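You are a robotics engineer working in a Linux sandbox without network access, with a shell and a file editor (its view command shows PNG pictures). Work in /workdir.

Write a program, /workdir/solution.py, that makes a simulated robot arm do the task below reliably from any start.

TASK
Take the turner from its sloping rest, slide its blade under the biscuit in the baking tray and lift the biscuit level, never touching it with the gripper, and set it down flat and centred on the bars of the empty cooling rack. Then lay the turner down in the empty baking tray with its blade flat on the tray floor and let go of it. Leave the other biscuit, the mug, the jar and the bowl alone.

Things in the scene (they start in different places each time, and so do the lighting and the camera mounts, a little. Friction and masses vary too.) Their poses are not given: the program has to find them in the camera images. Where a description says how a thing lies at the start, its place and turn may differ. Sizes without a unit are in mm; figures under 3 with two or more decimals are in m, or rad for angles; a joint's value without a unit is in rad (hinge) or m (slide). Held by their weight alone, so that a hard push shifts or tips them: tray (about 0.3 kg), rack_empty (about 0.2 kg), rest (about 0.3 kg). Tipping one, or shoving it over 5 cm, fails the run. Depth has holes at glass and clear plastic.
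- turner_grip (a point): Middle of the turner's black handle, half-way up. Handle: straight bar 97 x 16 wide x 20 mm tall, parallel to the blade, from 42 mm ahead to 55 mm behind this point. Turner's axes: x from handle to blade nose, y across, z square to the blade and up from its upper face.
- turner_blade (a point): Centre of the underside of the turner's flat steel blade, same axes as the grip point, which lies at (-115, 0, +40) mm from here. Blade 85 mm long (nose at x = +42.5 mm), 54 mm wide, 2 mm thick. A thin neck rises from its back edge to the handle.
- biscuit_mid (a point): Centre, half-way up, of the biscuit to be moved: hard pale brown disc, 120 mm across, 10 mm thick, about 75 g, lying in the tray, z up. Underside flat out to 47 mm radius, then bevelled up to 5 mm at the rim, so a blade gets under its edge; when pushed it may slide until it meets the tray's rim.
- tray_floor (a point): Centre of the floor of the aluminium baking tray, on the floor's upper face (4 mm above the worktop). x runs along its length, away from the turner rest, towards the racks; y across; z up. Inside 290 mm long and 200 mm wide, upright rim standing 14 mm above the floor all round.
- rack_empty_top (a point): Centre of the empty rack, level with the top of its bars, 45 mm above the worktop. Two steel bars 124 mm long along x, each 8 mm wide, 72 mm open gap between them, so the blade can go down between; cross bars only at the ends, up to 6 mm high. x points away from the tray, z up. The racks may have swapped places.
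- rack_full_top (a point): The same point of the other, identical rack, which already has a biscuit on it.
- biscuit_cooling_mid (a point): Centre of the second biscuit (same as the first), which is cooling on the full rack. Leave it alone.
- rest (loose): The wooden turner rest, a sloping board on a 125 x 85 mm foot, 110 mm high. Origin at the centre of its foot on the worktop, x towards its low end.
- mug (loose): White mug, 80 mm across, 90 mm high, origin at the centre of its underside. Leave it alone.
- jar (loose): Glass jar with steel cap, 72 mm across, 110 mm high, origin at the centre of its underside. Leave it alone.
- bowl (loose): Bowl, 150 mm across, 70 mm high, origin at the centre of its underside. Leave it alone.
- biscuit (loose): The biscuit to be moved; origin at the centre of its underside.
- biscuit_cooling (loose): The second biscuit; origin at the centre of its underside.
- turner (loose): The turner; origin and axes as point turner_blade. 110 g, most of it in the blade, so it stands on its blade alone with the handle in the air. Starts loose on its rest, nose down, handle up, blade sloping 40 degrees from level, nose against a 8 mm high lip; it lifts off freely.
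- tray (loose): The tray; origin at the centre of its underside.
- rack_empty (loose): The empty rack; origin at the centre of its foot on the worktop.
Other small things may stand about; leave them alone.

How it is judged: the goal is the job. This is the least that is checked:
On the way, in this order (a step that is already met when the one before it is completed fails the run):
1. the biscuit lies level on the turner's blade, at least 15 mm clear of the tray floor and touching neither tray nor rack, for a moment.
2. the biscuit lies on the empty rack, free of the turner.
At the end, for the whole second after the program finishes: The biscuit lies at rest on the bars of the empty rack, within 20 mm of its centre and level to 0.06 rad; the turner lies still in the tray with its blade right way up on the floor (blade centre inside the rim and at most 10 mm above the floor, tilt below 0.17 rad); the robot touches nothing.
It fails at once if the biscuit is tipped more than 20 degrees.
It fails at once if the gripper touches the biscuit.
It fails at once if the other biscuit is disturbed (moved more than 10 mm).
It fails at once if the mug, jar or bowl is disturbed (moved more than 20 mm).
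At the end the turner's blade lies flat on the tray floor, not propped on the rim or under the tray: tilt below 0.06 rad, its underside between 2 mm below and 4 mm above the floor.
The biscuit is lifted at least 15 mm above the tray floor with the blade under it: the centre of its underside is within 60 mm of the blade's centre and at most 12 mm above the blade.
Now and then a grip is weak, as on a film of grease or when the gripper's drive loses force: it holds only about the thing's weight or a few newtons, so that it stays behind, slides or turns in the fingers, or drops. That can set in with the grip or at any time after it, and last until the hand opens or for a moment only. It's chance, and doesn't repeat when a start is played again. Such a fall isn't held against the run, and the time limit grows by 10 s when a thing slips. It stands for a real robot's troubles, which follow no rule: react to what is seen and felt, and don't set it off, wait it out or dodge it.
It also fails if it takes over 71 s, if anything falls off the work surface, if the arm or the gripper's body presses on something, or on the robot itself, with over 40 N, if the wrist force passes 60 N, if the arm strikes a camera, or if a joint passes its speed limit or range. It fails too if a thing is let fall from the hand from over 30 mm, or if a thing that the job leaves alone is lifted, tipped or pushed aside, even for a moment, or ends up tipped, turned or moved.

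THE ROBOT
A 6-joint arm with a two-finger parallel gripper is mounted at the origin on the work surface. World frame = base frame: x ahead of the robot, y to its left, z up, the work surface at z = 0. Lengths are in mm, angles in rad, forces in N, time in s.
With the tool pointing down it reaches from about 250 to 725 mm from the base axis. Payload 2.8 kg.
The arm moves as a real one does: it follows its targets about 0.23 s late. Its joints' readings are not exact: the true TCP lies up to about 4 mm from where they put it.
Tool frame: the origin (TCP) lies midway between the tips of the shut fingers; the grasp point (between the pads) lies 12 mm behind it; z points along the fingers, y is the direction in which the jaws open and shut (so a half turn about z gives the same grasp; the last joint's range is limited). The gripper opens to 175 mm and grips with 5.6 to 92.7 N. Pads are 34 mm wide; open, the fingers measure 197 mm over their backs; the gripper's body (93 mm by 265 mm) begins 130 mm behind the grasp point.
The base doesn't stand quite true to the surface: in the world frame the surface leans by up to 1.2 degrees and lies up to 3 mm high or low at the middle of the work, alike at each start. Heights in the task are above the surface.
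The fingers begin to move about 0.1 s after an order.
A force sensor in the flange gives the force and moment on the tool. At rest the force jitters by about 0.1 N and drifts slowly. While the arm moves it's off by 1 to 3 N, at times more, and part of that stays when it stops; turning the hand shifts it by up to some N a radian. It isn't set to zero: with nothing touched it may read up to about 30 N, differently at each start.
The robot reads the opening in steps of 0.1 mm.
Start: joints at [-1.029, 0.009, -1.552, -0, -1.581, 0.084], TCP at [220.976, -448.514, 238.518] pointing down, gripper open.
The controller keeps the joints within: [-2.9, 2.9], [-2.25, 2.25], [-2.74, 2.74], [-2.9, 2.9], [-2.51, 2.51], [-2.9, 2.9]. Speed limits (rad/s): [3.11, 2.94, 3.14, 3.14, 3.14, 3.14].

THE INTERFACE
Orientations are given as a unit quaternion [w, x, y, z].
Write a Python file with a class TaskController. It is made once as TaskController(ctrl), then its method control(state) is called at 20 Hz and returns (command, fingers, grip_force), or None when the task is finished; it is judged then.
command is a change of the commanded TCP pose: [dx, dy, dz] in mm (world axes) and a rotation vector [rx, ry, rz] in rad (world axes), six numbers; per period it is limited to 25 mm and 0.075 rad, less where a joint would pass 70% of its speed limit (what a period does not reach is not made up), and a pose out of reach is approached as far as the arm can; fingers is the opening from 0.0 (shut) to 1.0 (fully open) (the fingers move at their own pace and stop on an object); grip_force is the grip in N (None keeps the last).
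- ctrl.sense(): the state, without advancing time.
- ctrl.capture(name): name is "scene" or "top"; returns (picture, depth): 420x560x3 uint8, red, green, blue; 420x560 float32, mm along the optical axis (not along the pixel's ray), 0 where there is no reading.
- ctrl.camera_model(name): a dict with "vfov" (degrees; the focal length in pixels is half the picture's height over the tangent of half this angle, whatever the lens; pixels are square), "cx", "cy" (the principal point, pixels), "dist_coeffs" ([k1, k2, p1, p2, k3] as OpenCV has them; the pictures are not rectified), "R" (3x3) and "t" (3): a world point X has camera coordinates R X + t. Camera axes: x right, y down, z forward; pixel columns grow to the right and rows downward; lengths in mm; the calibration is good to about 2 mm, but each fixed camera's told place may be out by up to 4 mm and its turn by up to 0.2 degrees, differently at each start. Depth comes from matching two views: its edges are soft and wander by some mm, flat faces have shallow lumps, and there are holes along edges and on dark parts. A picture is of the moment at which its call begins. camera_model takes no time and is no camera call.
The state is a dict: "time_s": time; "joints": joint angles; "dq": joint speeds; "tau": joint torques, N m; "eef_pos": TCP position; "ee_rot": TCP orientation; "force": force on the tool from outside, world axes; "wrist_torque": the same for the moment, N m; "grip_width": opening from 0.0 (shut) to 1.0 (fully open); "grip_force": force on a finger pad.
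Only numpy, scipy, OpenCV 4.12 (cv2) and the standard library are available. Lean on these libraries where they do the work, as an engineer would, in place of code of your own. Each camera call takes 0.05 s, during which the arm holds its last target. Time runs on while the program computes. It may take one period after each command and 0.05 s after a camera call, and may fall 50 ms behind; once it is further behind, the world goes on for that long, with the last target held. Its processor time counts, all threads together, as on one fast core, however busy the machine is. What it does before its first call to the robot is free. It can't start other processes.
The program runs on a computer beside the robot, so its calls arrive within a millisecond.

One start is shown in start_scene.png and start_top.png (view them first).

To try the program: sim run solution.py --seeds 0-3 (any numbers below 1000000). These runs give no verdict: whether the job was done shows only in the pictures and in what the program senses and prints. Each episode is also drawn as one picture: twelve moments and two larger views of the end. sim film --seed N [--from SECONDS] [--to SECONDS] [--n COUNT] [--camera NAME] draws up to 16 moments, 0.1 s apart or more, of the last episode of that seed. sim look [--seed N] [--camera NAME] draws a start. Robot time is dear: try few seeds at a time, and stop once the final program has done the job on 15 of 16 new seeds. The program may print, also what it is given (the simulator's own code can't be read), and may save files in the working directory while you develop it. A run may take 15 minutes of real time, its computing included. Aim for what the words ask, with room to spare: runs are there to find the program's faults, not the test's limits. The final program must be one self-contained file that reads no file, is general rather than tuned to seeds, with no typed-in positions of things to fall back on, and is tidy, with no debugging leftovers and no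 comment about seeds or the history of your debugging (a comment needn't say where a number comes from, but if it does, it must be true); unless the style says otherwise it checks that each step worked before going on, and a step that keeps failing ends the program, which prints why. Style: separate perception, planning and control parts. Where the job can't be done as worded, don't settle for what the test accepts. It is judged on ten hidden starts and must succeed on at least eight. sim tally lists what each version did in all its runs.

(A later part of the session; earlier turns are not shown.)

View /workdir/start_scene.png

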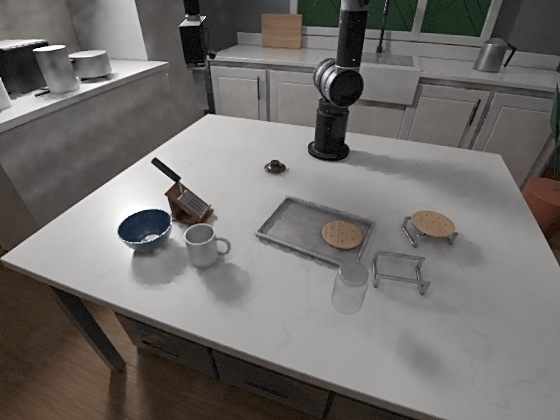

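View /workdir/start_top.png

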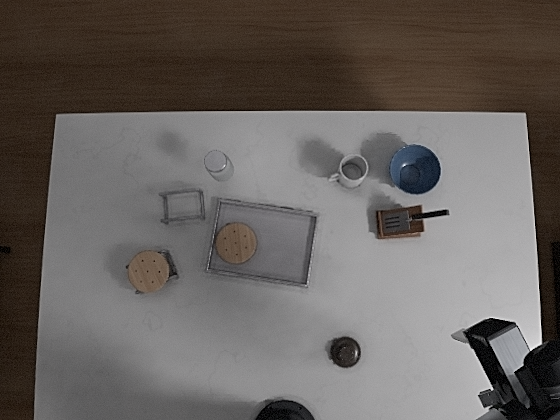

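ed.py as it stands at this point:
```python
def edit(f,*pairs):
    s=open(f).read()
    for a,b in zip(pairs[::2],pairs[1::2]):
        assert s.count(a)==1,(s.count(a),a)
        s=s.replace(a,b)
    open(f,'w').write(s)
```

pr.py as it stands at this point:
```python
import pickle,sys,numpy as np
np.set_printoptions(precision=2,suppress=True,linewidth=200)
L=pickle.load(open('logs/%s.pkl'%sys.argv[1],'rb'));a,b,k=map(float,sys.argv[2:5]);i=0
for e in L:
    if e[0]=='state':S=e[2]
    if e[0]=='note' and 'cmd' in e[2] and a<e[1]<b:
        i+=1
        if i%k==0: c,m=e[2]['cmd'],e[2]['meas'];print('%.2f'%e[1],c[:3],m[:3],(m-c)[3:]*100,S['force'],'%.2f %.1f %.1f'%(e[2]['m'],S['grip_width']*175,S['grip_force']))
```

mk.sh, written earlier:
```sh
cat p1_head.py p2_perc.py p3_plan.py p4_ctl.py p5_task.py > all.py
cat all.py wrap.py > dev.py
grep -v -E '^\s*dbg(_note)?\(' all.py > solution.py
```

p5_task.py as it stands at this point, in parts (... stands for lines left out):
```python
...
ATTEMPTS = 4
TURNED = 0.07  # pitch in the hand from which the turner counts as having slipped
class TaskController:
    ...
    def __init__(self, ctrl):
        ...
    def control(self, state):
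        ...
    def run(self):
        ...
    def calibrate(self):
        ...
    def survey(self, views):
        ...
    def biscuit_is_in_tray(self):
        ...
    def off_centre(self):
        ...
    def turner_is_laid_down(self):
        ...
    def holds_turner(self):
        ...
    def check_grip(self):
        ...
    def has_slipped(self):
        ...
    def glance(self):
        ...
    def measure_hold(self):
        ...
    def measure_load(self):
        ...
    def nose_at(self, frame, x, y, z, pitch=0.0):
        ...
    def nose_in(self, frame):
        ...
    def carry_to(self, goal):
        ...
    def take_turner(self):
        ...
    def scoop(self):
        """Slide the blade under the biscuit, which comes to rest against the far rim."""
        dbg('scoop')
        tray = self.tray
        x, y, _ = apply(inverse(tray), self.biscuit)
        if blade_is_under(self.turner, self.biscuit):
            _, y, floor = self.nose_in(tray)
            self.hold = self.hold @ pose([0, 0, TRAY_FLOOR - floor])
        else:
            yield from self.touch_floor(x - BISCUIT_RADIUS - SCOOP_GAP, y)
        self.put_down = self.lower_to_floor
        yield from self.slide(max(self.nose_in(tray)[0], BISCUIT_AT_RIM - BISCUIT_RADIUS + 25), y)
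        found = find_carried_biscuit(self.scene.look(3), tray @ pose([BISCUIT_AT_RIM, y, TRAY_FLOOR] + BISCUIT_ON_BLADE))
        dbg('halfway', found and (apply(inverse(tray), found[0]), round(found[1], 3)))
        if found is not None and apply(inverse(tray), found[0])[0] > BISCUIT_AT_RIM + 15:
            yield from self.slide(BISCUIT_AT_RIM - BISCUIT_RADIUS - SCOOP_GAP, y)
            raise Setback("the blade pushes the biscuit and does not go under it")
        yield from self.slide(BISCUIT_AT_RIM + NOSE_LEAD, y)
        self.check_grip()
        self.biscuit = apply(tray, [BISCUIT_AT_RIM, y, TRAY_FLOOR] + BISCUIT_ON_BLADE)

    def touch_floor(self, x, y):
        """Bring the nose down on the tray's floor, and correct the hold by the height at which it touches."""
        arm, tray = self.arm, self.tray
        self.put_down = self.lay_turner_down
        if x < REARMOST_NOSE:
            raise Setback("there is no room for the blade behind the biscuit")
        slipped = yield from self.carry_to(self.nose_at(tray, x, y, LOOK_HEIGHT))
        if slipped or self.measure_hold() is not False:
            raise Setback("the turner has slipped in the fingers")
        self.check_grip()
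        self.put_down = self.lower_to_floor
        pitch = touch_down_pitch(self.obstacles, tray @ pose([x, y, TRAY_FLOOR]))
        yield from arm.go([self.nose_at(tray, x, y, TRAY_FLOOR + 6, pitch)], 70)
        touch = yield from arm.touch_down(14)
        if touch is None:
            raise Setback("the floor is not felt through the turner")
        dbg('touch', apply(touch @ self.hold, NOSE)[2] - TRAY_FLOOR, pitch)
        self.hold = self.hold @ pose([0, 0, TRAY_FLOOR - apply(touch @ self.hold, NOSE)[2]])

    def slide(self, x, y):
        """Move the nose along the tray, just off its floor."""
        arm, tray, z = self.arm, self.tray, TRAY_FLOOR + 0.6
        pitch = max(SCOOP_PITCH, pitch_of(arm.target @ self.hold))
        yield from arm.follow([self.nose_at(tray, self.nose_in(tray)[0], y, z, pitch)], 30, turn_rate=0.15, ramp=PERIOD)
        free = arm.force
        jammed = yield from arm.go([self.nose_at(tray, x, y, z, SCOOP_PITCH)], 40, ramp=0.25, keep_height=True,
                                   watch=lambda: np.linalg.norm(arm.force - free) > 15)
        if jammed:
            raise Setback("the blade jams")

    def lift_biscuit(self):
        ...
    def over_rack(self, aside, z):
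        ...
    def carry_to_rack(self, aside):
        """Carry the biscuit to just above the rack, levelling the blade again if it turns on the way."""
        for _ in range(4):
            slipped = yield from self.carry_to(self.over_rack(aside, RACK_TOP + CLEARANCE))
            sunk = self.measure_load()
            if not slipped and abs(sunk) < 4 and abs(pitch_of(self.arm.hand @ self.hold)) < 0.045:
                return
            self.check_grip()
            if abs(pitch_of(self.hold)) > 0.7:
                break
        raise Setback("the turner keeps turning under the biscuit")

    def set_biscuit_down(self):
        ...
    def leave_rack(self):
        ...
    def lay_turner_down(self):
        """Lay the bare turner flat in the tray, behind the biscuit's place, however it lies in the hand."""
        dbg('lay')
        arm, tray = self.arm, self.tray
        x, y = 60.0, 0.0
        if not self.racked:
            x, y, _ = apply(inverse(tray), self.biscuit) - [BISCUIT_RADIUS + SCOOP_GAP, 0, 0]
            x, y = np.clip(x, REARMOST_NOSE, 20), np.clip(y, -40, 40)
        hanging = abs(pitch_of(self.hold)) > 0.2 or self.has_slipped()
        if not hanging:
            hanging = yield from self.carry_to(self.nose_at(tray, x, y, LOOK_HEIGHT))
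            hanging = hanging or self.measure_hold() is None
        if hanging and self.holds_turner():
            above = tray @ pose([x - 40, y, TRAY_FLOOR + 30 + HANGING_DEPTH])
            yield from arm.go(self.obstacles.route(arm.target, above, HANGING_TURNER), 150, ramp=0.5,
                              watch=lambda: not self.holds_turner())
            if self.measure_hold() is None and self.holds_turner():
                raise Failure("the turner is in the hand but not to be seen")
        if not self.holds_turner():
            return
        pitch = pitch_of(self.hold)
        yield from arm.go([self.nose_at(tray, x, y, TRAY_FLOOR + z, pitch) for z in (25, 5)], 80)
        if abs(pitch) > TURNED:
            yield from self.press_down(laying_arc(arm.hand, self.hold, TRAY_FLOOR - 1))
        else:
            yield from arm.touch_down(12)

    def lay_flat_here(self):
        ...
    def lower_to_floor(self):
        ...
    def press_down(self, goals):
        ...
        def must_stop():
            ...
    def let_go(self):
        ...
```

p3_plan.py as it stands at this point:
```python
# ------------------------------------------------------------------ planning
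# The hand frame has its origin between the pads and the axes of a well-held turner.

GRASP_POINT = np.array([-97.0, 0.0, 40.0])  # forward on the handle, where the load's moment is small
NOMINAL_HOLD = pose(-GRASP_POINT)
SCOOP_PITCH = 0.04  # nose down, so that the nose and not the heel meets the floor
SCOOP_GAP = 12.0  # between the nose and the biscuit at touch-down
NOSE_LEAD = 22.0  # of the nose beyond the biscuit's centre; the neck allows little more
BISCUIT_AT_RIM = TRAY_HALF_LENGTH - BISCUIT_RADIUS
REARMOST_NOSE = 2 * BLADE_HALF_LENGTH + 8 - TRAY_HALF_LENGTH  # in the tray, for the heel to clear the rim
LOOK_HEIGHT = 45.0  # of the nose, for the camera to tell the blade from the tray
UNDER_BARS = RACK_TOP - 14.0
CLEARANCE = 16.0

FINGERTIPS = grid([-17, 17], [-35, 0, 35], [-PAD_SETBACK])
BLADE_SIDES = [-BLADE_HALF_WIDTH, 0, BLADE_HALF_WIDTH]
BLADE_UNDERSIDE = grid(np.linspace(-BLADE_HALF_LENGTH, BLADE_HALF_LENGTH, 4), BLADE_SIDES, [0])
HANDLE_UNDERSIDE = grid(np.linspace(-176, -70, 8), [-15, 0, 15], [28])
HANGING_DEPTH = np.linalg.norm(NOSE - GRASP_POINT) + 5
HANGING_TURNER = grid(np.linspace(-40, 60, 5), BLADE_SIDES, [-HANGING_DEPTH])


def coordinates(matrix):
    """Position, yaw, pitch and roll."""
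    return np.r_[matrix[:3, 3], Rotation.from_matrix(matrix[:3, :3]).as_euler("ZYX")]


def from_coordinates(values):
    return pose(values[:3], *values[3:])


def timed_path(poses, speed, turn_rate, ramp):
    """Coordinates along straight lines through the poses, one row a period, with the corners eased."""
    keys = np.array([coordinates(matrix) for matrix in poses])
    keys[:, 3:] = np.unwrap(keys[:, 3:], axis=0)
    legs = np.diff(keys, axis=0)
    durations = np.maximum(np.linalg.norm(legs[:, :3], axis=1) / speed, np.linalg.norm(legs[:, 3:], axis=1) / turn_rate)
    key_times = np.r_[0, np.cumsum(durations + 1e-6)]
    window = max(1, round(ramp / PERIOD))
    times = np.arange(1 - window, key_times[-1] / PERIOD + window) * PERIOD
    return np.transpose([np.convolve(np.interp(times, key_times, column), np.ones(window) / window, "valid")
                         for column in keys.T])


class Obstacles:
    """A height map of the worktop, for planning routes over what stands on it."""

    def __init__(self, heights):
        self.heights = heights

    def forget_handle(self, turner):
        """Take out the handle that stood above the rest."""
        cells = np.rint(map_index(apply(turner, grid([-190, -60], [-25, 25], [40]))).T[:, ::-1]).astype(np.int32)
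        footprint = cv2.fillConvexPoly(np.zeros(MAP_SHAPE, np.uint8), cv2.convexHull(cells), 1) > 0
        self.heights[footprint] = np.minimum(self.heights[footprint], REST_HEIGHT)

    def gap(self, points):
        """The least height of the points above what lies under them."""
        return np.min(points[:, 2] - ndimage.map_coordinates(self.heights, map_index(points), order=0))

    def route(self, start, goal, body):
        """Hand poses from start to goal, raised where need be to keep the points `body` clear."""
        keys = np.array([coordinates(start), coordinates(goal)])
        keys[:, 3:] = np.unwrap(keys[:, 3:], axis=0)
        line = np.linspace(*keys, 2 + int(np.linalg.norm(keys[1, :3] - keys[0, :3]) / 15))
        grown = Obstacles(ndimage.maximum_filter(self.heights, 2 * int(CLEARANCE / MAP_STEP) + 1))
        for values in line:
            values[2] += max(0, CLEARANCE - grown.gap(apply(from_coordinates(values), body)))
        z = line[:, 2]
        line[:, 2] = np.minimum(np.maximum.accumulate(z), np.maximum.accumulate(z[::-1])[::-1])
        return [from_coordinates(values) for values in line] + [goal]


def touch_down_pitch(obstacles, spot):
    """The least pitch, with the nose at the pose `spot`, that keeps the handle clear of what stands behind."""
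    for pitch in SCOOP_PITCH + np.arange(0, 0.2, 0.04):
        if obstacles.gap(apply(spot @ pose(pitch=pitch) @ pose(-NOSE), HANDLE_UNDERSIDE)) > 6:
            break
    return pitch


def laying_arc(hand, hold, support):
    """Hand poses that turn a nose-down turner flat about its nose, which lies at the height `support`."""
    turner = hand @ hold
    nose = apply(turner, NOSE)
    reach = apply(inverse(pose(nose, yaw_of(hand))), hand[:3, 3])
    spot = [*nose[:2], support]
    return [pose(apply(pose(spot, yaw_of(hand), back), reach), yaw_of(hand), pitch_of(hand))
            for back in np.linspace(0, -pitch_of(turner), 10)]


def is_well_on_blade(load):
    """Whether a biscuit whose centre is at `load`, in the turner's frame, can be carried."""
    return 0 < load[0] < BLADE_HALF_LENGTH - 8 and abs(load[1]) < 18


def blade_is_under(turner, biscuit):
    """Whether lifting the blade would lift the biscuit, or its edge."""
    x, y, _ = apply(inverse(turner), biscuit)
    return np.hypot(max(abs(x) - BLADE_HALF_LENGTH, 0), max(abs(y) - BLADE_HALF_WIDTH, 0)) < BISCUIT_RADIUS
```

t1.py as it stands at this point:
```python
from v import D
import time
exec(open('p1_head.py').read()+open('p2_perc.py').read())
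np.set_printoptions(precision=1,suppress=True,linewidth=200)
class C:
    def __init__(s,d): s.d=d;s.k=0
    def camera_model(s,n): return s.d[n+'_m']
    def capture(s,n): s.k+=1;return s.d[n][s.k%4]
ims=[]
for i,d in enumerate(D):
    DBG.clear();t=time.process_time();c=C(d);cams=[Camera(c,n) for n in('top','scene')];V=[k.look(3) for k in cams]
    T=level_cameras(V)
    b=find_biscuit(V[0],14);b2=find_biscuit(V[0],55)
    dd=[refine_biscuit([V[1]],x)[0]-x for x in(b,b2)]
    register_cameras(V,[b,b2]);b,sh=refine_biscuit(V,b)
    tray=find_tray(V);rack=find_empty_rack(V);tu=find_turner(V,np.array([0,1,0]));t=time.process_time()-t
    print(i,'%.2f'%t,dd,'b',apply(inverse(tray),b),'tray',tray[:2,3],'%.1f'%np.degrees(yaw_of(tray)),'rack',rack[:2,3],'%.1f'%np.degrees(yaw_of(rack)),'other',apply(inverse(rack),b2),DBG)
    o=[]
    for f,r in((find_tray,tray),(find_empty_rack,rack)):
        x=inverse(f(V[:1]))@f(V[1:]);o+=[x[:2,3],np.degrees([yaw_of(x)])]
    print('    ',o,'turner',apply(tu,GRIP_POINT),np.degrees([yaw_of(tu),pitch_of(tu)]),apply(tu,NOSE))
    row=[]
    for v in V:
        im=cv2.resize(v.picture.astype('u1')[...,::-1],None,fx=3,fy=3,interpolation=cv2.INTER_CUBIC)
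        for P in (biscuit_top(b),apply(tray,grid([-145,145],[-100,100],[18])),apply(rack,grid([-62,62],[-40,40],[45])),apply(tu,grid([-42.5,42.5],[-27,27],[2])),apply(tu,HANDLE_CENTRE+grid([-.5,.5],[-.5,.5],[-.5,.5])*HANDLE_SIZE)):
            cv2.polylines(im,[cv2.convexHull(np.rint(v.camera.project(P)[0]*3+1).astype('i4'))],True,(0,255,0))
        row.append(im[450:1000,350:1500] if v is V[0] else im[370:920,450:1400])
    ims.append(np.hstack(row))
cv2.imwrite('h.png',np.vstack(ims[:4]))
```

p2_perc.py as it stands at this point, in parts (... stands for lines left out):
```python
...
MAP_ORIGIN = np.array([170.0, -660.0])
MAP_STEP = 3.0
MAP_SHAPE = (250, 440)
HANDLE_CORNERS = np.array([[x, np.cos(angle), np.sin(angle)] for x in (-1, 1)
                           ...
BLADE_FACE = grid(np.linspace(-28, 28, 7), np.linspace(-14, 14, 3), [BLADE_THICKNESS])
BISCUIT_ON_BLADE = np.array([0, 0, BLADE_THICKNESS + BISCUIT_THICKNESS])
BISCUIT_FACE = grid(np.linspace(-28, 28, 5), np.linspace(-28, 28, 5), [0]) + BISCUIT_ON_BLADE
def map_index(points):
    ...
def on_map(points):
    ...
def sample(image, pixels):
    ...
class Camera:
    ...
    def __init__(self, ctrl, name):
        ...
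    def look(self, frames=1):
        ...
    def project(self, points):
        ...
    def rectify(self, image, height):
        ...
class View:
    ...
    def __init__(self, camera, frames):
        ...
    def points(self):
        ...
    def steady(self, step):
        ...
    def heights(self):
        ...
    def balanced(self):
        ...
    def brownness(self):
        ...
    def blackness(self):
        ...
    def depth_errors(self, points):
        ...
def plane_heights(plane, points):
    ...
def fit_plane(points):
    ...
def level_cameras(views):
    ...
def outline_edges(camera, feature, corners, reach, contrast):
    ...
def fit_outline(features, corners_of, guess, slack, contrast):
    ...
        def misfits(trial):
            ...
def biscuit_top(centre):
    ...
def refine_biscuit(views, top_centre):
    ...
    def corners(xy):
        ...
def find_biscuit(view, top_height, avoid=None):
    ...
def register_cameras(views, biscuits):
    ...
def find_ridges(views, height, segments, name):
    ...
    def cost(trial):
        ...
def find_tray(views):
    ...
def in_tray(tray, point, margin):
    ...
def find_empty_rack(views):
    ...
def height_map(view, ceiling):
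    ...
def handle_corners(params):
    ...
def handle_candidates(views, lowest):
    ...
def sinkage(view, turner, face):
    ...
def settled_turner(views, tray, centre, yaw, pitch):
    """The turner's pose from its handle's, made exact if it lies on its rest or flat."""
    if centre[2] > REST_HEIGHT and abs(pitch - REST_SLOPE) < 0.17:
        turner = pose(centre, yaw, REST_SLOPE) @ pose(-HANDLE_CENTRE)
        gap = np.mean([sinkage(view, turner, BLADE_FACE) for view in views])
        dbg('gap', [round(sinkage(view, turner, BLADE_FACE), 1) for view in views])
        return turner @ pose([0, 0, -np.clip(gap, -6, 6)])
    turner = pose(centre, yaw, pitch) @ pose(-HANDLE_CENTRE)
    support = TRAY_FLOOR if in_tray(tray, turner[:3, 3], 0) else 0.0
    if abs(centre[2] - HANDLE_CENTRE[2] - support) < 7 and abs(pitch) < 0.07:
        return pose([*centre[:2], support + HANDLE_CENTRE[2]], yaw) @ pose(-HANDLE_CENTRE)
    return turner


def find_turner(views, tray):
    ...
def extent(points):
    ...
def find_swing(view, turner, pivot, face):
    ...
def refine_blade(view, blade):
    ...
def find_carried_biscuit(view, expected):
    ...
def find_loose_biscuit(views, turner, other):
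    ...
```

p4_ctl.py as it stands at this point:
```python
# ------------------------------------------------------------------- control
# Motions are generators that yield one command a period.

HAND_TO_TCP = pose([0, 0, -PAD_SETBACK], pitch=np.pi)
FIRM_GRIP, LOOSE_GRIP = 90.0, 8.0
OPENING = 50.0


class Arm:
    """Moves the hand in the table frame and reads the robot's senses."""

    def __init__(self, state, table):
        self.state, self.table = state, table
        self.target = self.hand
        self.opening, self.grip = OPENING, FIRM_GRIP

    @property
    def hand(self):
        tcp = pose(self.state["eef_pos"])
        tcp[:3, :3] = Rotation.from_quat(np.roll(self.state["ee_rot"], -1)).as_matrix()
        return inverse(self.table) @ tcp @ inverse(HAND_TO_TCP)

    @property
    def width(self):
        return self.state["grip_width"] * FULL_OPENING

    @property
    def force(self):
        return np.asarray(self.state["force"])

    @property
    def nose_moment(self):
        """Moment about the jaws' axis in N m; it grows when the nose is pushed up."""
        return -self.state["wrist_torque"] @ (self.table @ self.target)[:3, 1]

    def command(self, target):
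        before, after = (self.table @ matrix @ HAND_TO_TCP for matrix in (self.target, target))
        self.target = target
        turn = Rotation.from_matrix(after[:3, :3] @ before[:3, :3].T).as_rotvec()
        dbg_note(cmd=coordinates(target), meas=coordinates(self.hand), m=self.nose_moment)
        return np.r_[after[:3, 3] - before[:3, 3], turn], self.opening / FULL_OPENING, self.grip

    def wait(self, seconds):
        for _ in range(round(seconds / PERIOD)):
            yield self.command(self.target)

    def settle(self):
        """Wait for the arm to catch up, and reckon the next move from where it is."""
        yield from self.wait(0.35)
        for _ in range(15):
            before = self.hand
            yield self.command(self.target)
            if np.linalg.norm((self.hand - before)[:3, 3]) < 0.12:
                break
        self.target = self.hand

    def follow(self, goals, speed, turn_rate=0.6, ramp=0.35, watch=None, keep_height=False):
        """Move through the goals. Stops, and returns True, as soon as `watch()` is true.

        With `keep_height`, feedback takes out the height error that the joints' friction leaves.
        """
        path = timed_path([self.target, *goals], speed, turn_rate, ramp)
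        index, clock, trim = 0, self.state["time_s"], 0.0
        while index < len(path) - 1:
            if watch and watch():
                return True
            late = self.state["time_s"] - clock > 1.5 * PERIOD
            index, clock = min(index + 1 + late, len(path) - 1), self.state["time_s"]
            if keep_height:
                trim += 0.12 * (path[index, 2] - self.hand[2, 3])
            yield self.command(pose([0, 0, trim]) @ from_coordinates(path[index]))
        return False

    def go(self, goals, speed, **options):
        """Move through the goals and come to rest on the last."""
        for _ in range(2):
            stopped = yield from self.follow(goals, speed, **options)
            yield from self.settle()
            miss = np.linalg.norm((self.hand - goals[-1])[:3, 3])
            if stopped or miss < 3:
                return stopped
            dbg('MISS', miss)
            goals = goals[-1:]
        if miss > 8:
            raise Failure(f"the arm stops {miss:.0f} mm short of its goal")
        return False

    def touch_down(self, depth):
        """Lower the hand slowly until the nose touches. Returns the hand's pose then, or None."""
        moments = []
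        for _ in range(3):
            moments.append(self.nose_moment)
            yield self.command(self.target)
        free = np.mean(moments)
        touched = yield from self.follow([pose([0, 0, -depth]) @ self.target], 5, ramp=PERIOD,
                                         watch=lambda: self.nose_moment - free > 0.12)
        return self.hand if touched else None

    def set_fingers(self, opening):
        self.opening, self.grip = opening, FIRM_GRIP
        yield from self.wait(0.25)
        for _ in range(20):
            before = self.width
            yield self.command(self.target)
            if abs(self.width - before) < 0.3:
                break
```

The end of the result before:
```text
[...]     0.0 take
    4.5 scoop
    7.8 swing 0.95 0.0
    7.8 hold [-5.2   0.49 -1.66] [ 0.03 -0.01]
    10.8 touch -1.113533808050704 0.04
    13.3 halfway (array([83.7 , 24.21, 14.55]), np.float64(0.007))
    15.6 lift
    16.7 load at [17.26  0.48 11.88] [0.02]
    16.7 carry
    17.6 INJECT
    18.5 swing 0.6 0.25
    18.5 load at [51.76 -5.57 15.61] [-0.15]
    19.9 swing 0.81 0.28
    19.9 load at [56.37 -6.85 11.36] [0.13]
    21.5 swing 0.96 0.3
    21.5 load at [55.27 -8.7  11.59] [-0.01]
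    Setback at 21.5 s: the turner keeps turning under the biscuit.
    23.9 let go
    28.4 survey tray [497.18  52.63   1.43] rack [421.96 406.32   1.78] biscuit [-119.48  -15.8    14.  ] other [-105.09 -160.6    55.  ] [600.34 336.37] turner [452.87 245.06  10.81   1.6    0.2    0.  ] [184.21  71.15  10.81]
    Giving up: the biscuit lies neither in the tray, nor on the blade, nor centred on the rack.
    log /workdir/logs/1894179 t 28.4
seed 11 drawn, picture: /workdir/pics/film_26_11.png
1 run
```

```bash
cd /workdir; rm logs/*.cap; python3 - <<'E'
from ed import edit
edit('p5_task.py','''            sunk = self.measure_load()
''','''            sunk = self.measure_load()
            if not is_well_on_blade(self.load):
                raise Setback("the biscuit has slid on the blade")
''')
edit('p3_plan.py','BLADE_HALF_LENGTH - 8 and','BLADE_HALF_LENGTH - 6 and')
E
sh mk.sh; sim run dev.py --seeds 100-111 > r1.txt; grep -v -E " load [0-9]|gap|cand|swing|drawn|printed|(take|scoop|lift|carry|lower|leave|lay|let go)$" r1.txt
```

```text
seed 100: ran (35.64 s, 1.04 s of it while the program computed)
  peaks (forces smoothed over 0.04 s; joint_speed as a share of its limit): {'wrist_N': 6.08, 'joint_speed': 0.38}
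    0.0 survey tray [463.34 117.38   1.44] rack [577.26 355.96   1.78] biscuit [80.68  4.96 14.  ] other [ 58.91 143.78  55.  ] [428.54 386.55] turner [ 640.49 -264.03   52.62    1.64    0.7     0.  ] [-353.95 -227.11   52.62]
    9.4 hold [-1.17 -1.72  0.55] [-0.    0.02]
    12.4 touch -0.81110812379685 0.04
    14.1 halfway (array([85.15,  6.3 , 14.14]), np.float64(0.029))
    17.5 load at [20.91 -3.83 11.08] [0.02]
    19.9 load at [19.14 -3.77 10.61] [0.02]
    26.1 hold [ 0.53 -2.9  -0.37] [ 0.   -0.01]
    33.3 survey tray [463.35 117.13   1.44] rack [577.26 355.96   1.78] biscuit [-0.8  -2.15 55.  ] other [ 58.91 143.78  55.  ] [428.94 386.51] turner [468.04 135.41   4.     1.44   0.     0.  ] [18.74 -2.19  4.  ]
    Done: the biscuit lies 2 mm from the rack's centre, and the turner flat in the tray.
    log /workdir/logs/1912660 t 33.3
seed 101: ran (35.49 s, 0.94 s of it while the program computed)
  peaks (forces smoothed over 0.04 s; joint_speed as a share of its limit): {'wrist_N': 6.57, 'joint_speed': 0.41}
    0.1 survey tray [500.09  53.47   1.6 ] rack [670.91 194.58   1.76] biscuit [54.92 27.14 14.  ] other [260.63 219.36  55.  ] [408.28 409.46] turner [ 570.27 -338.81   51.39    1.83    0.7    -0.  ] [-394.41  -57.06   51.39]
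    8.8 hold [-0.96 -4.26 -1.43] [0.02 0.04]
    11.9 touch -1.1800861283264754 0.04
    14.3 halfway (array([84.87, 26.76, 13.79]), np.float64(0.046))
    17.7 load at [19.22  0.23 10.71] [0.03]
    20.2 load at [19.24 -1.96 10.59] [0.01]
    26.4 hold [-1.42 -4.83 -1.95] [ 0.02 -0.02]
    33.4 survey tray [500.72  53.2    1.6 ] rack [670.91 194.58   1.76] biscuit [-0.51 -0.78 55.  ] other [260.63 219.36  55.  ] [408.37 409.44] turner [496.99  71.71   4.     1.64   0.     0.  ] [18.62  3.18  4.  ]
    Done: the biscuit lies 1 mm from the rack's centre, and the turner flat in the tray.
    log /workdir/logs/1909782 t 33.4
seed 102: ran (59.52 s, 1.62 s of it while the program computed)
  peaks (forces smoothed over 0.04 s; joint_speed as a share of its limit): {'wrist_N': 6.2, 'joint_speed': 0.5}
    0.1 survey tray [528.   109.9    1.51] rack [576.48 373.93   1.81] biscuit [69.32 -1.61 14.  ] other [ 36.92 185.13  55.  ] [388.15 364.5 ] turner [ 484.23 -438.15   51.41    1.37    0.7     0.  ] [-549.67   11.9    51.41]
    9.5 hold [-2.17 -2.14 -0.75] [0.01 0.01]
    12.6 touch -1.4448839556374962 0.04
    14.6 halfway (array([85.27, -2.4 , 14.65]), np.float64(0.018))
    18.0 load at [19.78 -3.55 11.84] [-0.]
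    20.4 load at [16.12 -1.99 12.21] [0.04]
    26.4 hold [-2.57 -2.57 -0.69] [0.02 0.02]
    33.6 survey tray [528.18 109.63   1.51] rack [576.48 373.93   1.81] biscuit [ 0.15 -3.34 55.  ] other [ 36.92 185.13  55.  ] [388.16 364.5 ] turner [529.75 132.29  15.63   1.54  -0.08  -0.  ] [22.72 -0.21 15.63]
    Setback at 39.2 s: the turner stays behind.
    45.3 survey tray [528.12 109.66   1.51] rack [576.48 373.93   1.81] biscuit [ 0.45 -3.36 55.  ] other [ 36.92 185.13  55.  ] [388.21 364.71] turner [530.31 132.59  15.06   1.55  -0.08   0.  ] [23.01 -0.85 15.06]
    Setback at 51.1 s: the turner stays behind.
    57.2 survey tray [527.99 109.66   1.51] rack [576.48 373.93   1.81] biscuit [ 0.3  -3.14 55.  ] other [ 36.92 185.13  55.  ] [388.14 364.65] turner [530.89 129.34   4.     1.56   0.     0.  ] [19.82 -1.77  4.  ]
    Done: the biscuit lies 3 mm from the rack's centre, and the turner flat in the tray.
    log /workdir/logs/1913854 t 57.2
seed 103: ran (34.79 s, 1.19 s of it while the program computed)
  peaks (forces smoothed over 0.04 s; joint_speed as a share of its limit): {'wrist_N': 6.38, 'joint_speed': 0.54}
    0.1 survey tray [566.54  25.58   1.68] rack [627.72 278.6    1.8 ] biscuit [ 74.13 -25.87  14.  ] other [150.67 118.11  55.  ] [475.83 394.49] turner [ 453.21 -422.01   50.94    1.51    0.7    -0.  ] [-432.96  160.4    50.94]
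    9.5 hold [-4.29 -2.36 -1.35] [0.03 0.  ]
    12.4 touch -0.7092799795376972 0.04
    14.3 halfway (array([ 84.96, -24.12,  15.02]), np.float64(0.027))
    17.7 load at [18.36  1.73 11.88] [-0.]
    20.0 load at [21.87  3.19 12.5 ] [0.03]
    25.9 hold [-4.25 -2.02 -1.68] [0.03 0.02]
    32.8 survey tray [566.19  25.66   1.68] rack [627.72 278.6    1.8 ] biscuit [ 1.51 -0.44 55.  ] other [150.67 118.11  55.  ] [475.69 394.49] turner [563.51  43.42   4.     1.67   0.     0.  ] [17.95  0.8   4.  ]
    Done: the biscuit lies 2 mm from the rack's centre, and the turner flat in the tray.
    log /workdir/logs/1908627 t 32.8
seed 104: ran (35.01 s, 1.51 s of it while the program computed)
  peaks (forces smoothed over 0.04 s; joint_speed as a share of its limit): {'wrist_N': 5.42, 'joint_speed': 0.58}
    0.0 survey tray [528.74  39.39   1.45] rack [508.17 325.53   1.79] biscuit [57.9  16.81 14.  ] other [ -90.22 -133.94   55.  ] [659.87 269.33] turner [ 436.97 -342.81   52.04    1.57    0.7     0.  ] [-390.34   46.18   52.04]
    8.7 hold [-2.65  1.05 -3.34] [0.04 0.01]
    11.7 touch -1.2008233914518227 0.04
    13.9 halfway (array([84.62, 16.79, 14.63]), np.float64(0.014))
    17.3 load at [19.77  0.97 11.23] [0.]
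    19.7 load at [19.11 -2.45 11.32] [0.02]
    25.7 hold [-1.31  0.16 -3.11] [0.03 0.02]
    32.5 survey tray [528.85  39.4    1.46] rack [508.17 325.53   1.79] biscuit [ 0.7  -2.09 55.  ] other [ -90.22 -133.94   55.  ] [659.96 269.52] turner [533.42  56.35   4.     1.42   0.     0.  ] [17.36 -2.6   4.  ]
    Done: the biscuit lies 2 mm from the rack's centre, and the turner flat in the tray.
    log /workdir/logs/1919006 t 32.5
seed 105: ran (34.88 s, 0.93 s of it while the program computed)
  peaks (forces smoothed over 0.04 s; joint_speed as a share of its limit): {'wrist_N': 6.13, 'joint_speed': 0.53}
    0.0 survey tray [464.01 -33.     1.57] rack [386.9  350.94   1.84] biscuit [ 58.35 -18.41  14.  ] other [  -4.84 -160.86   55.  ] [540.16 387.07] turner [ 507.75 -305.36   52.57    1.66    0.7     0.  ] [-272.36  -43.75   52.57]
    8.0 hold [-0.59 -5.79 -3.44] [ 0.03 -0.  ]
    11.1 touch -1.7567384111052426 0.04
    13.4 halfway (array([ 85.09, -19.49,  14.71]), np.float64(0.047))
    16.8 load at [20.17 -2.38 11.61] [0.03]
    19.8 load at [17.54  0.28 11.21] [-0.02]
    26.2 hold [-0.31 -5.16 -2.77] [ 0.03 -0.  ]
    32.6 survey tray [464.01 -32.99   1.57] rack [386.9  350.94   1.84] biscuit [ 0.54 -2.74 55.  ] other [  -4.84 -160.86   55.  ] [540.3  387.13] turner [462.55 -16.36   4.     1.57   0.     0.  ] [16.63  1.47  4.  ]
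    Done: the biscuit lies 3 mm from the rack's centre, and the turner flat in the tray.
    log /workdir/logs/1923118 t 32.6
seed 106: ran (36.53 s, 1.43 s of it while the program computed)
  peaks (forces smoothed over 0.04 s; joint_speed as a share of its limit): {'wrist_N': 10.36, 'joint_speed': 0.54}
    0.0 survey tray [ 645.34 -119.66    1.56] rack [463.16 327.3    1.83] biscuit [ 78.39 -21.01  14.  ] other [ -58.74 -162.22   55.  ] [634.89 313.11] turner [ 451.43 -349.59   51.5     1.32    0.7     0.  ] [-232.21  191.18   51.5 ]
    8.5 hold [-2.94 -2.9  -1.97] [0.03 0.  ]
    11.5 touch -1.3835556344606301 0.04
    13.3 halfway (array([ 84.4 , -22.2 ,  15.33]), np.float64(0.063))
    16.8 load at [19.46 -5.03 11.74] [0.02]
    20.2 load at [16.82 -4.25 12.76] [0.]
    27.1 hold [-2.1  -3.42 -2.08] [0.03 0.  ]
    34.0 survey tray [ 645.32 -119.93    1.56] rack [463.16 327.3    1.83] biscuit [ 0.01 -1.95 55.  ] other [ -58.74 -162.22   55.  ] [634.38 313.12] turner [ 646.56 -103.32    4.      1.55    0.      0.  ] [16.63 -1.05  4.  ]
    Done: the biscuit lies 2 mm from the rack's centre, and the turner flat in the tray.
    log /workdir/logs/1923918 t 34.0
seed 107: ran (34.48 s, 0.98 s of it while the program computed)
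  peaks (forces smoothed over 0.04 s; joint_speed as a share of its limit): {'wrist_N': 5.61, 'joint_speed': 0.5}
    0.0 survey tray [489.5   45.39   1.64] rack [580.7  307.53   1.89] biscuit [ 64.29 -25.45  14.  ] other [121.29 136.81  55.  ] [417.41 381.35] turner [ 519.35 -262.     52.04    1.66    0.7     0.  ] [-308.69   -9.4    52.04]
    8.1 hold [-4.52 -3.69 -2.15] [0.04 0.01]
    11.1 touch -0.7668168030856757 0.04
    13.2 halfway (array([ 86.4 , -25.73,  14.7 ]), np.float64(0.032))
    16.6 load at [22.61 -0.27 11.19] [0.01]
    19.0 load at [19.5   1.68 11.38] [0.01]
    25.1 hold [-5.   -3.68 -2.77] [ 0.04 -0.01]
    32.1 survey tray [489.2   45.32   1.64] rack [580.7  307.53   1.89] biscuit [-0.36 -0.21 55.  ] other [121.29 136.81  55.  ] [417.41 381.28] turner [492.06  64.26   4.     1.61   0.     0.  ] [18.71 -4.15  4.  ]
    Done: the biscuit lies 0 mm from the rack's centre, and the turner flat in the tray.
    log /workdir/logs/1923913 t 32.1
seed 108: ran (36.0 s, 0.85 s of it while the program computed)
  peaks (forces smoothed over 0.04 s; joint_speed as a share of its limit): {'wrist_N': 4.48, 'joint_speed': 0.43}
    0.0 survey tray [664.32 110.26   1.53] rack [380.34 250.27   1.88] biscuit [ 53.17 -25.24  14.  ] other [  74.91 -248.49   55.  ] [593.49 398.91] turner [ 587.6  -309.6    51.18    1.62    0.7     0.  ] [-422.68   59.32   51.18]
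    9.0 hold [-1.94 -0.88 -2.4 ] [0.03 0.01]
    12.0 touch -1.3148482129227643 0.04
    14.4 halfway (array([ 84.36, -26.09,  15.48]), np.float64(0.037))
    17.8 load at [18.46 -3.42 12.78] [0.03]
    20.6 load at [18.5  -2.07 13.72] [0.03]
    26.8 hold [-1.4  -0.25 -1.1 ] [ 0.01 -0.04]
    33.9 survey tray [664.32 110.44   1.53] rack [380.34 250.27   1.88] biscuit [-0.39 -3.14 55.  ] other [  74.91 -248.49   55.  ] [593.62 398.93] turner [667.35 127.48   4.     1.51   0.     0.  ] [17.15 -2.34  4.  ]
    Done: the biscuit lies 3 mm from the rack's centre, and the turner flat in the tray.
    log /workdir/logs/1929387 t 33.9
seed 109: ran (35.49 s, 0.44 s of it while the program computed)
  peaks (forces smoothed over 0.04 s; joint_speed as a share of its limit): {'wrist_N': 9.49, 'joint_speed': 0.62}
    0.0 survey tray [638.64 -70.13   1.52] rack [405.35 328.32   1.8 ] biscuit [ 65.48 -18.21  14.  ] other [ -42.41 -171.98   55.  ] [582.38 329.92] turner [ 400.19 -295.32   52.1     1.59    0.7     0.  ] [-237.69  225.99   52.1 ]
    8.2 hold [-0.58 -0.43 -4.23] [0.04 0.01]
    11.3 touch -1.9125423545726532 0.04
    13.4 halfway (array([ 83.11, -18.88,  14.56]), np.float64(0.041))
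    16.8 load at [18.86 -3.81 11.16] [0.03]
    20.1 load at [19.06 -2.28 12.26] [0.]
    26.9 hold [ 0.32 -1.24 -3.73] [0.03 0.02]
    33.7 survey tray [638.67 -70.46   1.52] rack [405.35 328.32   1.8 ] biscuit [-0.4  -3.21 55.  ] other [ -42.41 -171.98   55.  ] [582.09 329.8 ] turner [641.33 -54.35   4.     1.51   0.     0.  ] [16.23 -1.81  4.  ]
    Done: the biscuit lies 3 mm from the rack's centre, and the turner flat in the tray.
    log /workdir/logs/1933110 t 33.7
seed 110: ran (45.63 s, 0.92 s of it while the program computed)
  peaks (forces smoothed over 0.04 s; joint_speed as a share of its limit): {'wrist_N': 16.32, 'joint_speed': 0.42}
    0.0 survey tray [596.   -74.97   1.57] rack [636.48 199.55   1.76] biscuit [53.55 25.81 14.  ] other [175.44  31.65  55.  ] [575.23 367.68] turner [ 579.01 -309.79   51.78    1.71    0.7     0.  ] [-234.82   16.99   51.78]
    8.3 hold [-1.34  1.69 -3.04] [0.03 0.01]
    11.3 touch -1.5699352197394587 0.16
    13.6 halfway (array([95.93, 25.6 , 14.12]), np.float64(0.019))
    Setback at 15.2 s: the blade jams.
    20.4 survey tray [594.29 -62.78   1.56] rack [636.46 199.48   1.76] biscuit [82.98 26.58 14.  ] other [175.65  30.78  55.  ] [575.27 367.62] turner [570.49 -32.34   4.     1.56   0.     0.  ] [30.12 24.22  4.  ]
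    25.8 halfway (array([83.33, 28.01, 15.91]), np.float64(0.069))
    28.6 load at [19.25 -0.35 11.57] [0.]
    31.0 load at [18.89 -5.49 11.76] [0.]
    36.9 hold [-1.73  1.34 -1.25] [0.02 0.01]
    43.9 survey tray [594.41 -63.26   1.56] rack [636.46 199.48   1.76] biscuit [-0.71 -1.38 55.  ] other [175.65  30.78  55.  ] [575.25 367.55] turner [596.23 -43.11   4.     1.54   0.     0.  ] [20.18 -1.53  4.  ]
    Done: the biscuit lies 2 mm from the rack's centre, and the turner flat in the tray.
    log /workdir/logs/1935150 t 43.9
seed 111: ran (34.98 s, 0.63 s of it while the program computed)
  peaks (forces smoothed over 0.04 s; joint_speed as a share of its limit): {'wrist_N': 6.11, 'joint_speed': 0.53}
    0.0 survey tray [522.69 -67.23   1.61] rack [588.51 336.48   1.67] biscuit [ 71.68 -22.53  14.  ] other [ 24.78 134.5   55.  ] [449.15 350.78] turner [ 405.32 -404.64   51.72    1.39    0.7     0.  ] [-332.69  130.14   51.72]
    8.6 hold [-2.09 -2.41 -1.51] [ 0.02 -0.04]
    11.8 touch -1.7318728107944863 0.04
    13.8 halfway (array([ 83.89, -24.4 ,  14.02]), np.float64(0.025))
    17.2 load at [19.68 -5.21 10.88] [0.01]
    20.2 load at [22.25 -3.62 11.1 ] [0.02]
    26.8 hold [-1.96 -3.1   0.06] [0.01 0.02]
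    33.1 survey tray [522.55 -67.47   1.61] rack [588.51 336.48   1.67] biscuit [ 3.03 -3.4  55.  ] other [ 24.78 134.5   55.  ] [449.2  350.76] turner [519.27 -50.43   4.     1.61   0.     0.  ] [17.17  2.55  4.  ]
    Done: the biscuit lies 5 mm from the rack's centre, and the turner flat in the tray.
    log /workdir/logs/1933693 t 33.1
12 run
```

```bash
cd /workdir; python3 pr.py 1935150 11 16.2 2; grep -A45 "^seed 102: ran" r1.txt | grep cand; cat > t7.py <<'E'
exec(open('rp.py').read())
l=Log(1913854);V=[l.view(33.6,n) for n in('top','scene')];tray=pose([528.18,109.63,0],1.51);tu=find_turner(V,tray);r=[]
for v in V:
    u,w=v.camera.project(apply(tu,[[-80,0,30]]))[0][0].astype(int);sl=np.s_[w-35:w+35,u-55:u+55]
    im=cv2.resize(v.picture.astype('u1')[...,::-1],None,fx=8,fy=8,interpolation=cv2.INTER_NEAREST)
    cv2.polylines(im,[cv2.convexHull(np.rint(v.camera.project(apply(tu,HANDLE_CORNERS+HANDLE_CENTRE))[0]*8+3.5).astype('i4'))],True,(0,255,0))
    r.append(im[(w-35)*8:(w+35)*8,(u-55)*8:(u+55)*8])
cv2.imwrite('h.png',np.hstack(r))
E
python3 t7.py; sim film --seed 110 --from 10.5 --to 16.5 --n 6 --camera scene
```

View /workdir/h.png

```text
11.07 [ 571.5  -223.58   66.52] [ 571.68 -223.11   68.02] [ 0.07  0.1  -0.04] [-11.05  -4.28  -1.64] 0.49 15.7 90.0
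11.17 [ 571.5  -223.58   66.02] [ 571.66 -223.11   67.52] [ 0.07  0.1  -0.04] [-10.99  -4.54  -1.56] 0.50 15.7 90.0
11.27 [ 571.5  -223.58   65.52] [ 571.72 -223.2    67.18] [ 0.08  0.12 -0.05] [-11.79  -4.63   0.79] 0.56 15.7 90.0
11.37 [ 571.88 -223.29   67.51] [ 571.83 -223.21   66.92] [0.06 0.13 0.04] [-12.26  -4.8    2.69] 0.66 15.7 90.0
11.47 [ 571.88 -222.13   67.33] [ 571.88 -223.28   66.85] [0.06 0.37 0.03] [-12.03  -5.23   3.78] 0.67 15.7 90.0
11.57 [ 571.88 -219.42   66.6 ] [ 571.87 -223.26   66.83] [0.07 0.89 0.03] [-11.7   -5.21   3.78] 0.67 15.7 90.0
11.67 [ 571.88 -215.54   65.35] [ 571.94 -223.07   66.83] [0.1  1.64 0.03] [-11.36  -5.79   3.66] 0.59 15.7 90.0
11.77 [ 571.88 -211.67   63.91] [ 572.26 -221.27   66.45] [ 0.05  2.06 -0.04] [-10.97  -5.93   2.95] 0.56 15.7 90.0
11.87 [ 571.88 -207.8    62.42] [ 572.65 -217.79   65.57] [ 0.05  2.13 -0.12] [-11.3   -5.51   2.85] 0.57 15.7 90.0
11.97 [ 571.88 -203.92   60.95] [ 572.82 -214.04   64.47] [ 0.06  2.16 -0.17] [-11.57  -6.16   4.5 ] 0.60 15.7 90.0
12.07 [ 571.88 -200.05   59.5 ] [ 572.96 -210.36   63.41] [ 0.05  2.2  -0.21] [-11.54  -6.56   6.74] 0.63 15.7 90.0
12.17 [ 571.88 -196.18   58.07] [ 573.11 -206.65   62.34] [ 0.05  2.23 -0.26] [-11.51  -6.99   7.26] 0.68 15.7 90.0
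12.27 [ 571.88 -192.3    56.65] [ 573.22 -202.95   61.25] [ 0.04  2.27 -0.3 ] [-11.13  -7.45   8.64] 0.62 15.7 90.0
12.37 [ 571.88 -188.43   55.25] [ 573.37 -199.15   60.21] [ 0.03  2.28 -0.35] [-10.89  -7.1    8.46] 0.67 15.7 90.0
12.47 [ 571.88 -184.56   53.86] [ 573.48 -195.35   59.15] [ 0.02  2.29 -0.4 ] [-11.11  -7.19   9.42] 0.70 15.7 90.0
12.57 [ 571.88 -180.68   52.49] [ 573.55 -191.53   58.09] [ 0.01  2.3  -0.43] [-10.76  -7.51  10.22] 0.74 15.7 90.0
12.67 [ 571.88 -176.81   51.13] [ 573.64 -187.67   57.07] [ 0.    2.31 -0.47] [-11.14  -7.65  10.  ] 0.78 15.7 90.0
12.77 [ 571.88 -172.93   49.77] [ 573.68 -183.8    56.03] [-0.    2.31 -0.5 ] [-10.71  -7.51  10.77] 0.84 15.7 90.0
12.87 [ 571.88 -169.06   48.42] [ 573.76 -179.94   55.04] [-0.01  2.31 -0.54] [-11.4   -7.09  11.15] 0.85 15.7 90.0
12.97 [ 571.88 -165.2    47.1 ] [ 573.76 -176.07   53.84] [-0.01  2.31 -0.54] [-10.91  -7.96  12.5 ] 0.93 15.7 90.0
13.07 [ 571.88 -162.51   46.18] [ 573.81 -172.3    52.7 ] [-0.02  2.09 -0.55] [-10.82  -8.5   14.42] 1.01 15.7 90.0
13.17 [ 571.88 -161.36   45.84] [ 573.77 -168.51   51.5 ] [-0.02  1.58 -0.54] [-10.99  -8.63  13.51] 1.03 15.7 90.0
13.27 [ 571.88 -161.36   45.84] [ 573.64 -165.36   50.4 ] [-0.02  0.97 -0.5 ] [-10.95  -7.89  13.69] 1.09 15.7 90.0
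13.37 [ 571.88 -161.36   45.84] [ 573.58 -163.42   49.75] [-0.02  0.6  -0.48] [-11.35  -8.2   14.06] 1.15 15.7 90.0
13.47 [ 571.88 -161.36   45.84] [ 573.61 -162.55   49.52] [-0.01  0.43 -0.49] [-10.95  -8.31  14.07] 1.13 15.7 90.0
13.57 [ 571.88 -161.36   45.84] [ 573.62 -162.12   49.43] [-0.01  0.35 -0.49] [-10.85  -8.3   14.01] 1.13 15.7 90.0
13.82 [ 571.88 -162.06   52.01] [ 573.56 -161.83   49.27] [-0.03 -0.05 -0.48] [-10.59  -8.22  12.42] 1.04 15.7 90.0
13.92 [ 571.88 -160.86   52.67] [ 573.5  -161.82   49.2 ] [-0.02 -0.04 -0.47] [-10.72  -7.81  13.07] 1.14 15.7 90.0
14.02 [ 571.88 -158.06   53.31] [ 573.39 -161.72   49.23] [-0.01 -0.03 -0.43] [-9.5  -8.05 12.56] 1.11 15.7 90.0
14.12 [ 571.88 -154.06   53.94] [ 572.72 -160.79   49.23] [ 0.07 -0.04 -0.21] [-9.82 -7.99 12.14] 1.07 15.7 90.0
14.22 [ 571.88 -150.06   54.54] [ 572.18 -158.84   49.37] [ 0.11 -0.06  0.03] [-10.63  -7.7   10.29] 0.90 15.7 90.0
14.32 [ 571.88 -146.06   55.03] [ 572.04 -155.72   49.8 ] [ 0.13 -0.06  0.12] [-10.67  -7.39   7.34] 0.78 15.7 90.0
14.42 [ 571.88 -142.06   55.45] [ 571.67 -151.99   50.04] [ 0.17 -0.06  0.21] [-11.47  -7.1    4.7 ] 0.65 15.7 90.0
14.52 [ 571.88 -138.06   55.81] [ 571.36 -148.05   50.25] [ 0.2  -0.06  0.29] [-10.96  -6.57   2.8 ] 0.52 15.7 90.0
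14.62 [ 571.88 -134.06   56.12] [ 570.93 -143.81   50.47] [ 0.18 -0.11  0.39] [-10.59  -5.82   0.71] 0.40 15.7 90.0
14.72 [ 571.88 -130.06   56.33] [ 570.29 -139.56   50.86] [ 0.15 -0.15  0.51] [-10.93  -4.99  -2.21] 0.19 15.7 90.0
14.82 [ 571.88 -130.06   56.33] [ 569.93 -135.41   51.3 ] [ 0.15 -0.19  0.57] [-11.51  -4.99  -3.63] 0.09 15.7 90.0
14.92 [ 571.88 -130.06   56.33] [ 570.03 -131.82   51.95] [ 0.17 -0.22  0.54] [-11.04  -4.82  -3.81] 0.11 15.7 90.0
15.02 [ 571.88 -130.06   56.33] [ 570.23 -129.96   52.47] [ 0.17 -0.22  0.48] [-11.63  -4.38  -3.63] 0.08 15.7 90.0
15.12 [ 571.88 -130.06   56.33] [ 570.28 -129.4    52.71] [ 0.12 -0.22  0.46] [-11.29  -4.71  -3.76] 0.06 15.7 90.0
15.22 [ 570.29 -129.29   51.51] [ 570.24 -129.26   52.76] [-0.02  0.56  0.07] [-11.22  -5.16  -3.59] 0.05 15.7 90.0
15.32 [ 570.29 -129.29   49.01] [ 570.23 -128.98   52.73] [-0.05  1.61  0.19] [-12.16  -4.97  -3.62] 0.02 15.7 90.0
15.42 [ 570.29 -129.29   46.51] [ 570.32 -127.44   52.48] [0.15 2.32 0.29] [-11.15  -4.63  -3.89] 0.07 15.7 90.0
15.52 [ 570.29 -129.29   44.42] [ 569.95 -126.67   51.91] [0.29 2.48 0.34] [-10.56  -4.73  -2.66] 0.07 15.7 90.0
15.62 [ 570.29 -129.29   44.  ] [ 569.69 -127.27   49.64] [0.2  1.72 0.26] [-11.04  -4.42  -3.44] 0.09 15.7 90.0
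15.72 [ 570.29 -129.29   44.  ] [ 569.29 -128.18   46.55] [0.04 0.86 0.25] [-11.21  -4.13  -1.65] 0.36 15.7 90.0
15.82 [ 570.29 -129.29   44.  ] [ 569.23 -128.87   45.36] [-0.04  0.38  0.19] [-11.78  -4.99   3.67] 0.16 16.0 8.0
15.92 [ 570.29 -129.29   44.  ] [ 569.22 -129.21   44.73] [-0.04  0.2   0.16] [-11.68  -5.13   3.57] -0.07 16.0 8.0
16.02 [ 570.29 -129.29   44.  ] [ 569.25 -129.18   44.52] [-0.04  0.1   0.14] [-11.75  -5.71   3.88] -0.08 16.0 8.0
16.12 [ 570.29 -129.29   44.  ] [ 569.25 -129.18   44.46] [-0.03  0.07  0.13] [-11.4   -5.51   3.61] -0.15 16.0 8.0
    0.1 cand [ 471.52 -502.14  162.69    1.37    0.61] [0.95 0.8 ]
    33.6 cand [525.65   8.02  45.64   1.54  -0.08] [1.   0.79]
    45.3 cand [527.42   8.26  45.03   1.55  -0.08] [1.   0.71]
    57.2 cand [529.17   7.85  46.21   1.56  -0.05] [1.   0.77]
    0.1 cand [ 449.07 -490.3   158.43    1.51    0.73] [1.   0.76]
cand [525.65   8.02  45.64   1.54  -0.08] [1.   0.79]
picture: /workdir/pics/part_1_110.png
```

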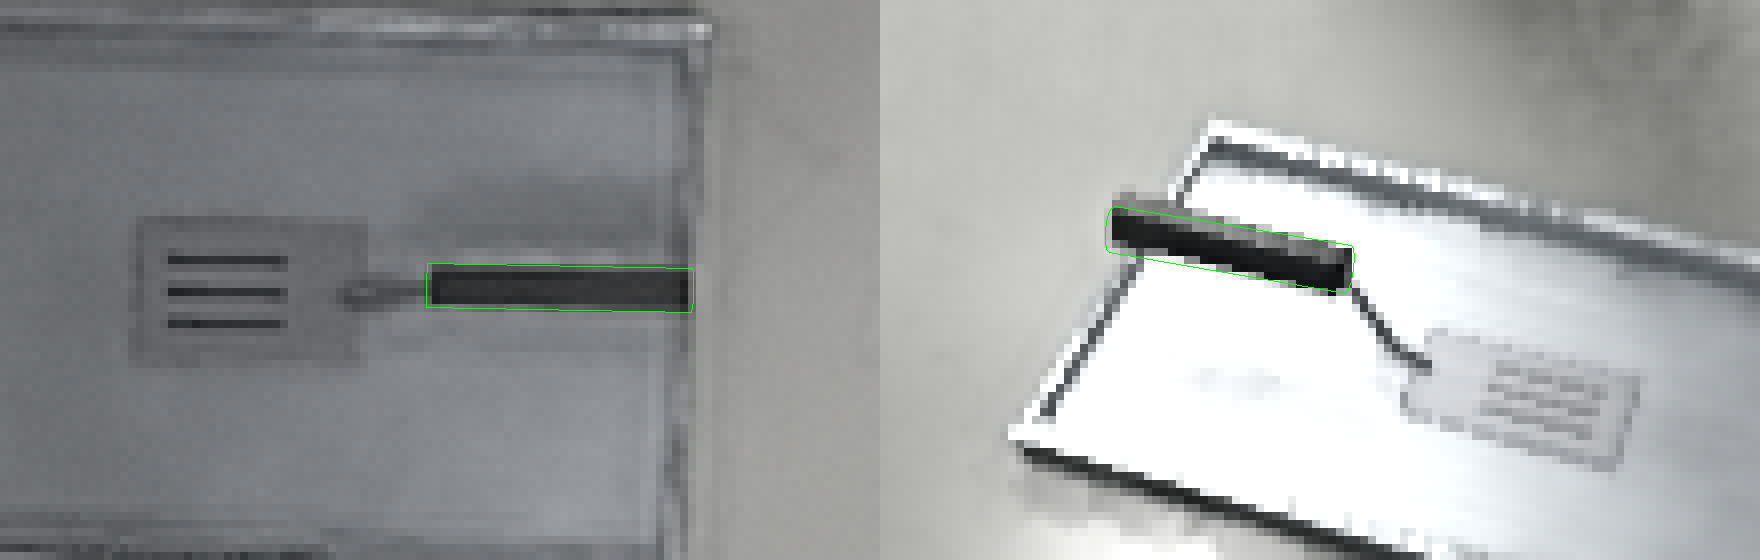

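```bash
cd /workdir; python3 - <<'E'
from ed import edit
edit('p2_perc.py','''    if abs(centre[2] - HANDLE_CENTRE[2] - support) < 7 and abs(pitch) < 0.07:
        return pose([*centre[:2], support + HANDLE_CENTRE[2]], yaw) @ pose(-HANDLE_CENTRE)
    return turner
''','''    flat = pose([*centre[:2], support + HANDLE_CENTRE[2]], yaw) @ pose(-HANDLE_CENTRE)
    blade_is_down = abs(sinkage(views[0], flat, BLADE_FACE)) < 3.5
    if abs(centre[2] - HANDLE_CENTRE[2] - support) < 7 and abs(pitch) < (0.15 if blade_is_down else 0.07):
        return flat
    return turner
''')
edit('p3_plan.py','np.arange(0, 0.2, 0.04)','np.arange(0, 0.25, 0.03)')
edit('p4_ctl.py','keep_height=False','height_point=None',
"With `keep_height`, feedback takes out the height error that the joints' friction leaves.","For a `height_point`, in the hand's frame, feedback takes out the height error that joint friction leaves.",
'''            if keep_height:
                trim += 0.12 * (path[index, 2] - self.hand[2, 3])
            yield self.command(pose([0, 0, trim]) @ from_coordinates(path[index]))''','''            wanted = from_coordinates(path[index])
            if height_point is not None:
                trim += 0.12 * (apply(wanted, height_point)[2] - apply(self.hand, height_point)[2])
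            yield self.command(pose([0, 0, trim]) @ wanted)''')
edit('p5_task.py','''40, ramp=0.25, keep_height=True,
                                   watch=lambda: np.linalg.norm(arm.force - free) > 15)''','''40, ramp=0.25,
                                   height_point=apply(self.hold, NOSE),
                                   watch=lambda: np.linalg.norm((arm.force - free)[:2]) > 10)''',
'''        slipped = yield from self.carry_to(self.nose_at(tray, x, y, LOOK_HEIGHT))''','''        pitch = touch_down_pitch(self.obstacles, tray @ pose([x, y, TRAY_FLOOR]))
        slipped = yield from self.carry_to(self.nose_at(tray, x, y, LOOK_HEIGHT, pitch))''',
'''        self.put_down = self.lower_to_floor
        pitch = touch_down_pitch(self.obstacles, tray @ pose([x, y, TRAY_FLOOR]))
''','''        self.put_down = self.lower_to_floor
''',
'''        if found is not None and apply(inverse(tray), found[0])[0] > BISCUIT_AT_RIM + 15:
''','''        shove = 0.0 if found is None else apply(inverse(tray), found[0])[0] - BISCUIT_AT_RIM
        if shove > 15:
''',
'''        yield from self.slide(BISCUIT_AT_RIM + NOSE_LEAD, y)
        self.check_grip()
        self.biscuit = apply(tray, [BISCUIT_AT_RIM, y, TRAY_FLOOR] + BISCUIT_ON_BLADE)''','''        x = BISCUIT_AT_RIM + max(0.0, shove - 3)
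        yield from self.slide(x + NOSE_LEAD, y)
        self.check_grip()
        self.biscuit = apply(tray, [x, y, TRAY_FLOOR] + BISCUIT_ON_BLADE)''',
'''        hanging = abs(pitch_of(self.hold)) > 0.2''','''        lean = touch_down_pitch(self.obstacles, tray @ pose([x, y, TRAY_FLOOR])) - SCOOP_PITCH
        hanging = abs(pitch_of(self.hold)) > 0.2''',
'''hanging = yield from self.carry_to(self.nose_at(tray, x, y, LOOK_HEIGHT))''','''hanging = yield from self.carry_to(self.nose_at(tray, x, y, LOOK_HEIGHT, lean))''',
'''TRAY_FLOOR + z, pitch) for z''','''TRAY_FLOOR + z, max(pitch, lean)) for z''')
edit('p5_task.py','max(pitch, lean))','max(pitch, lean) if lean else pitch)')
edit('p5_task.py','max(pitch, lean) if lean else pitch)','pitch + lean)')
E
time sim look --seed 200 --camera top; ls pics | tail -5
```

```text
picture: /workdir/pics/look_1.png
film_38_110.png
film_38_111.png
look_1.png
part_0_10.png
part_1_110.png

real	0m2.497s
user	0m0.027s
sys	0m0.008s
```

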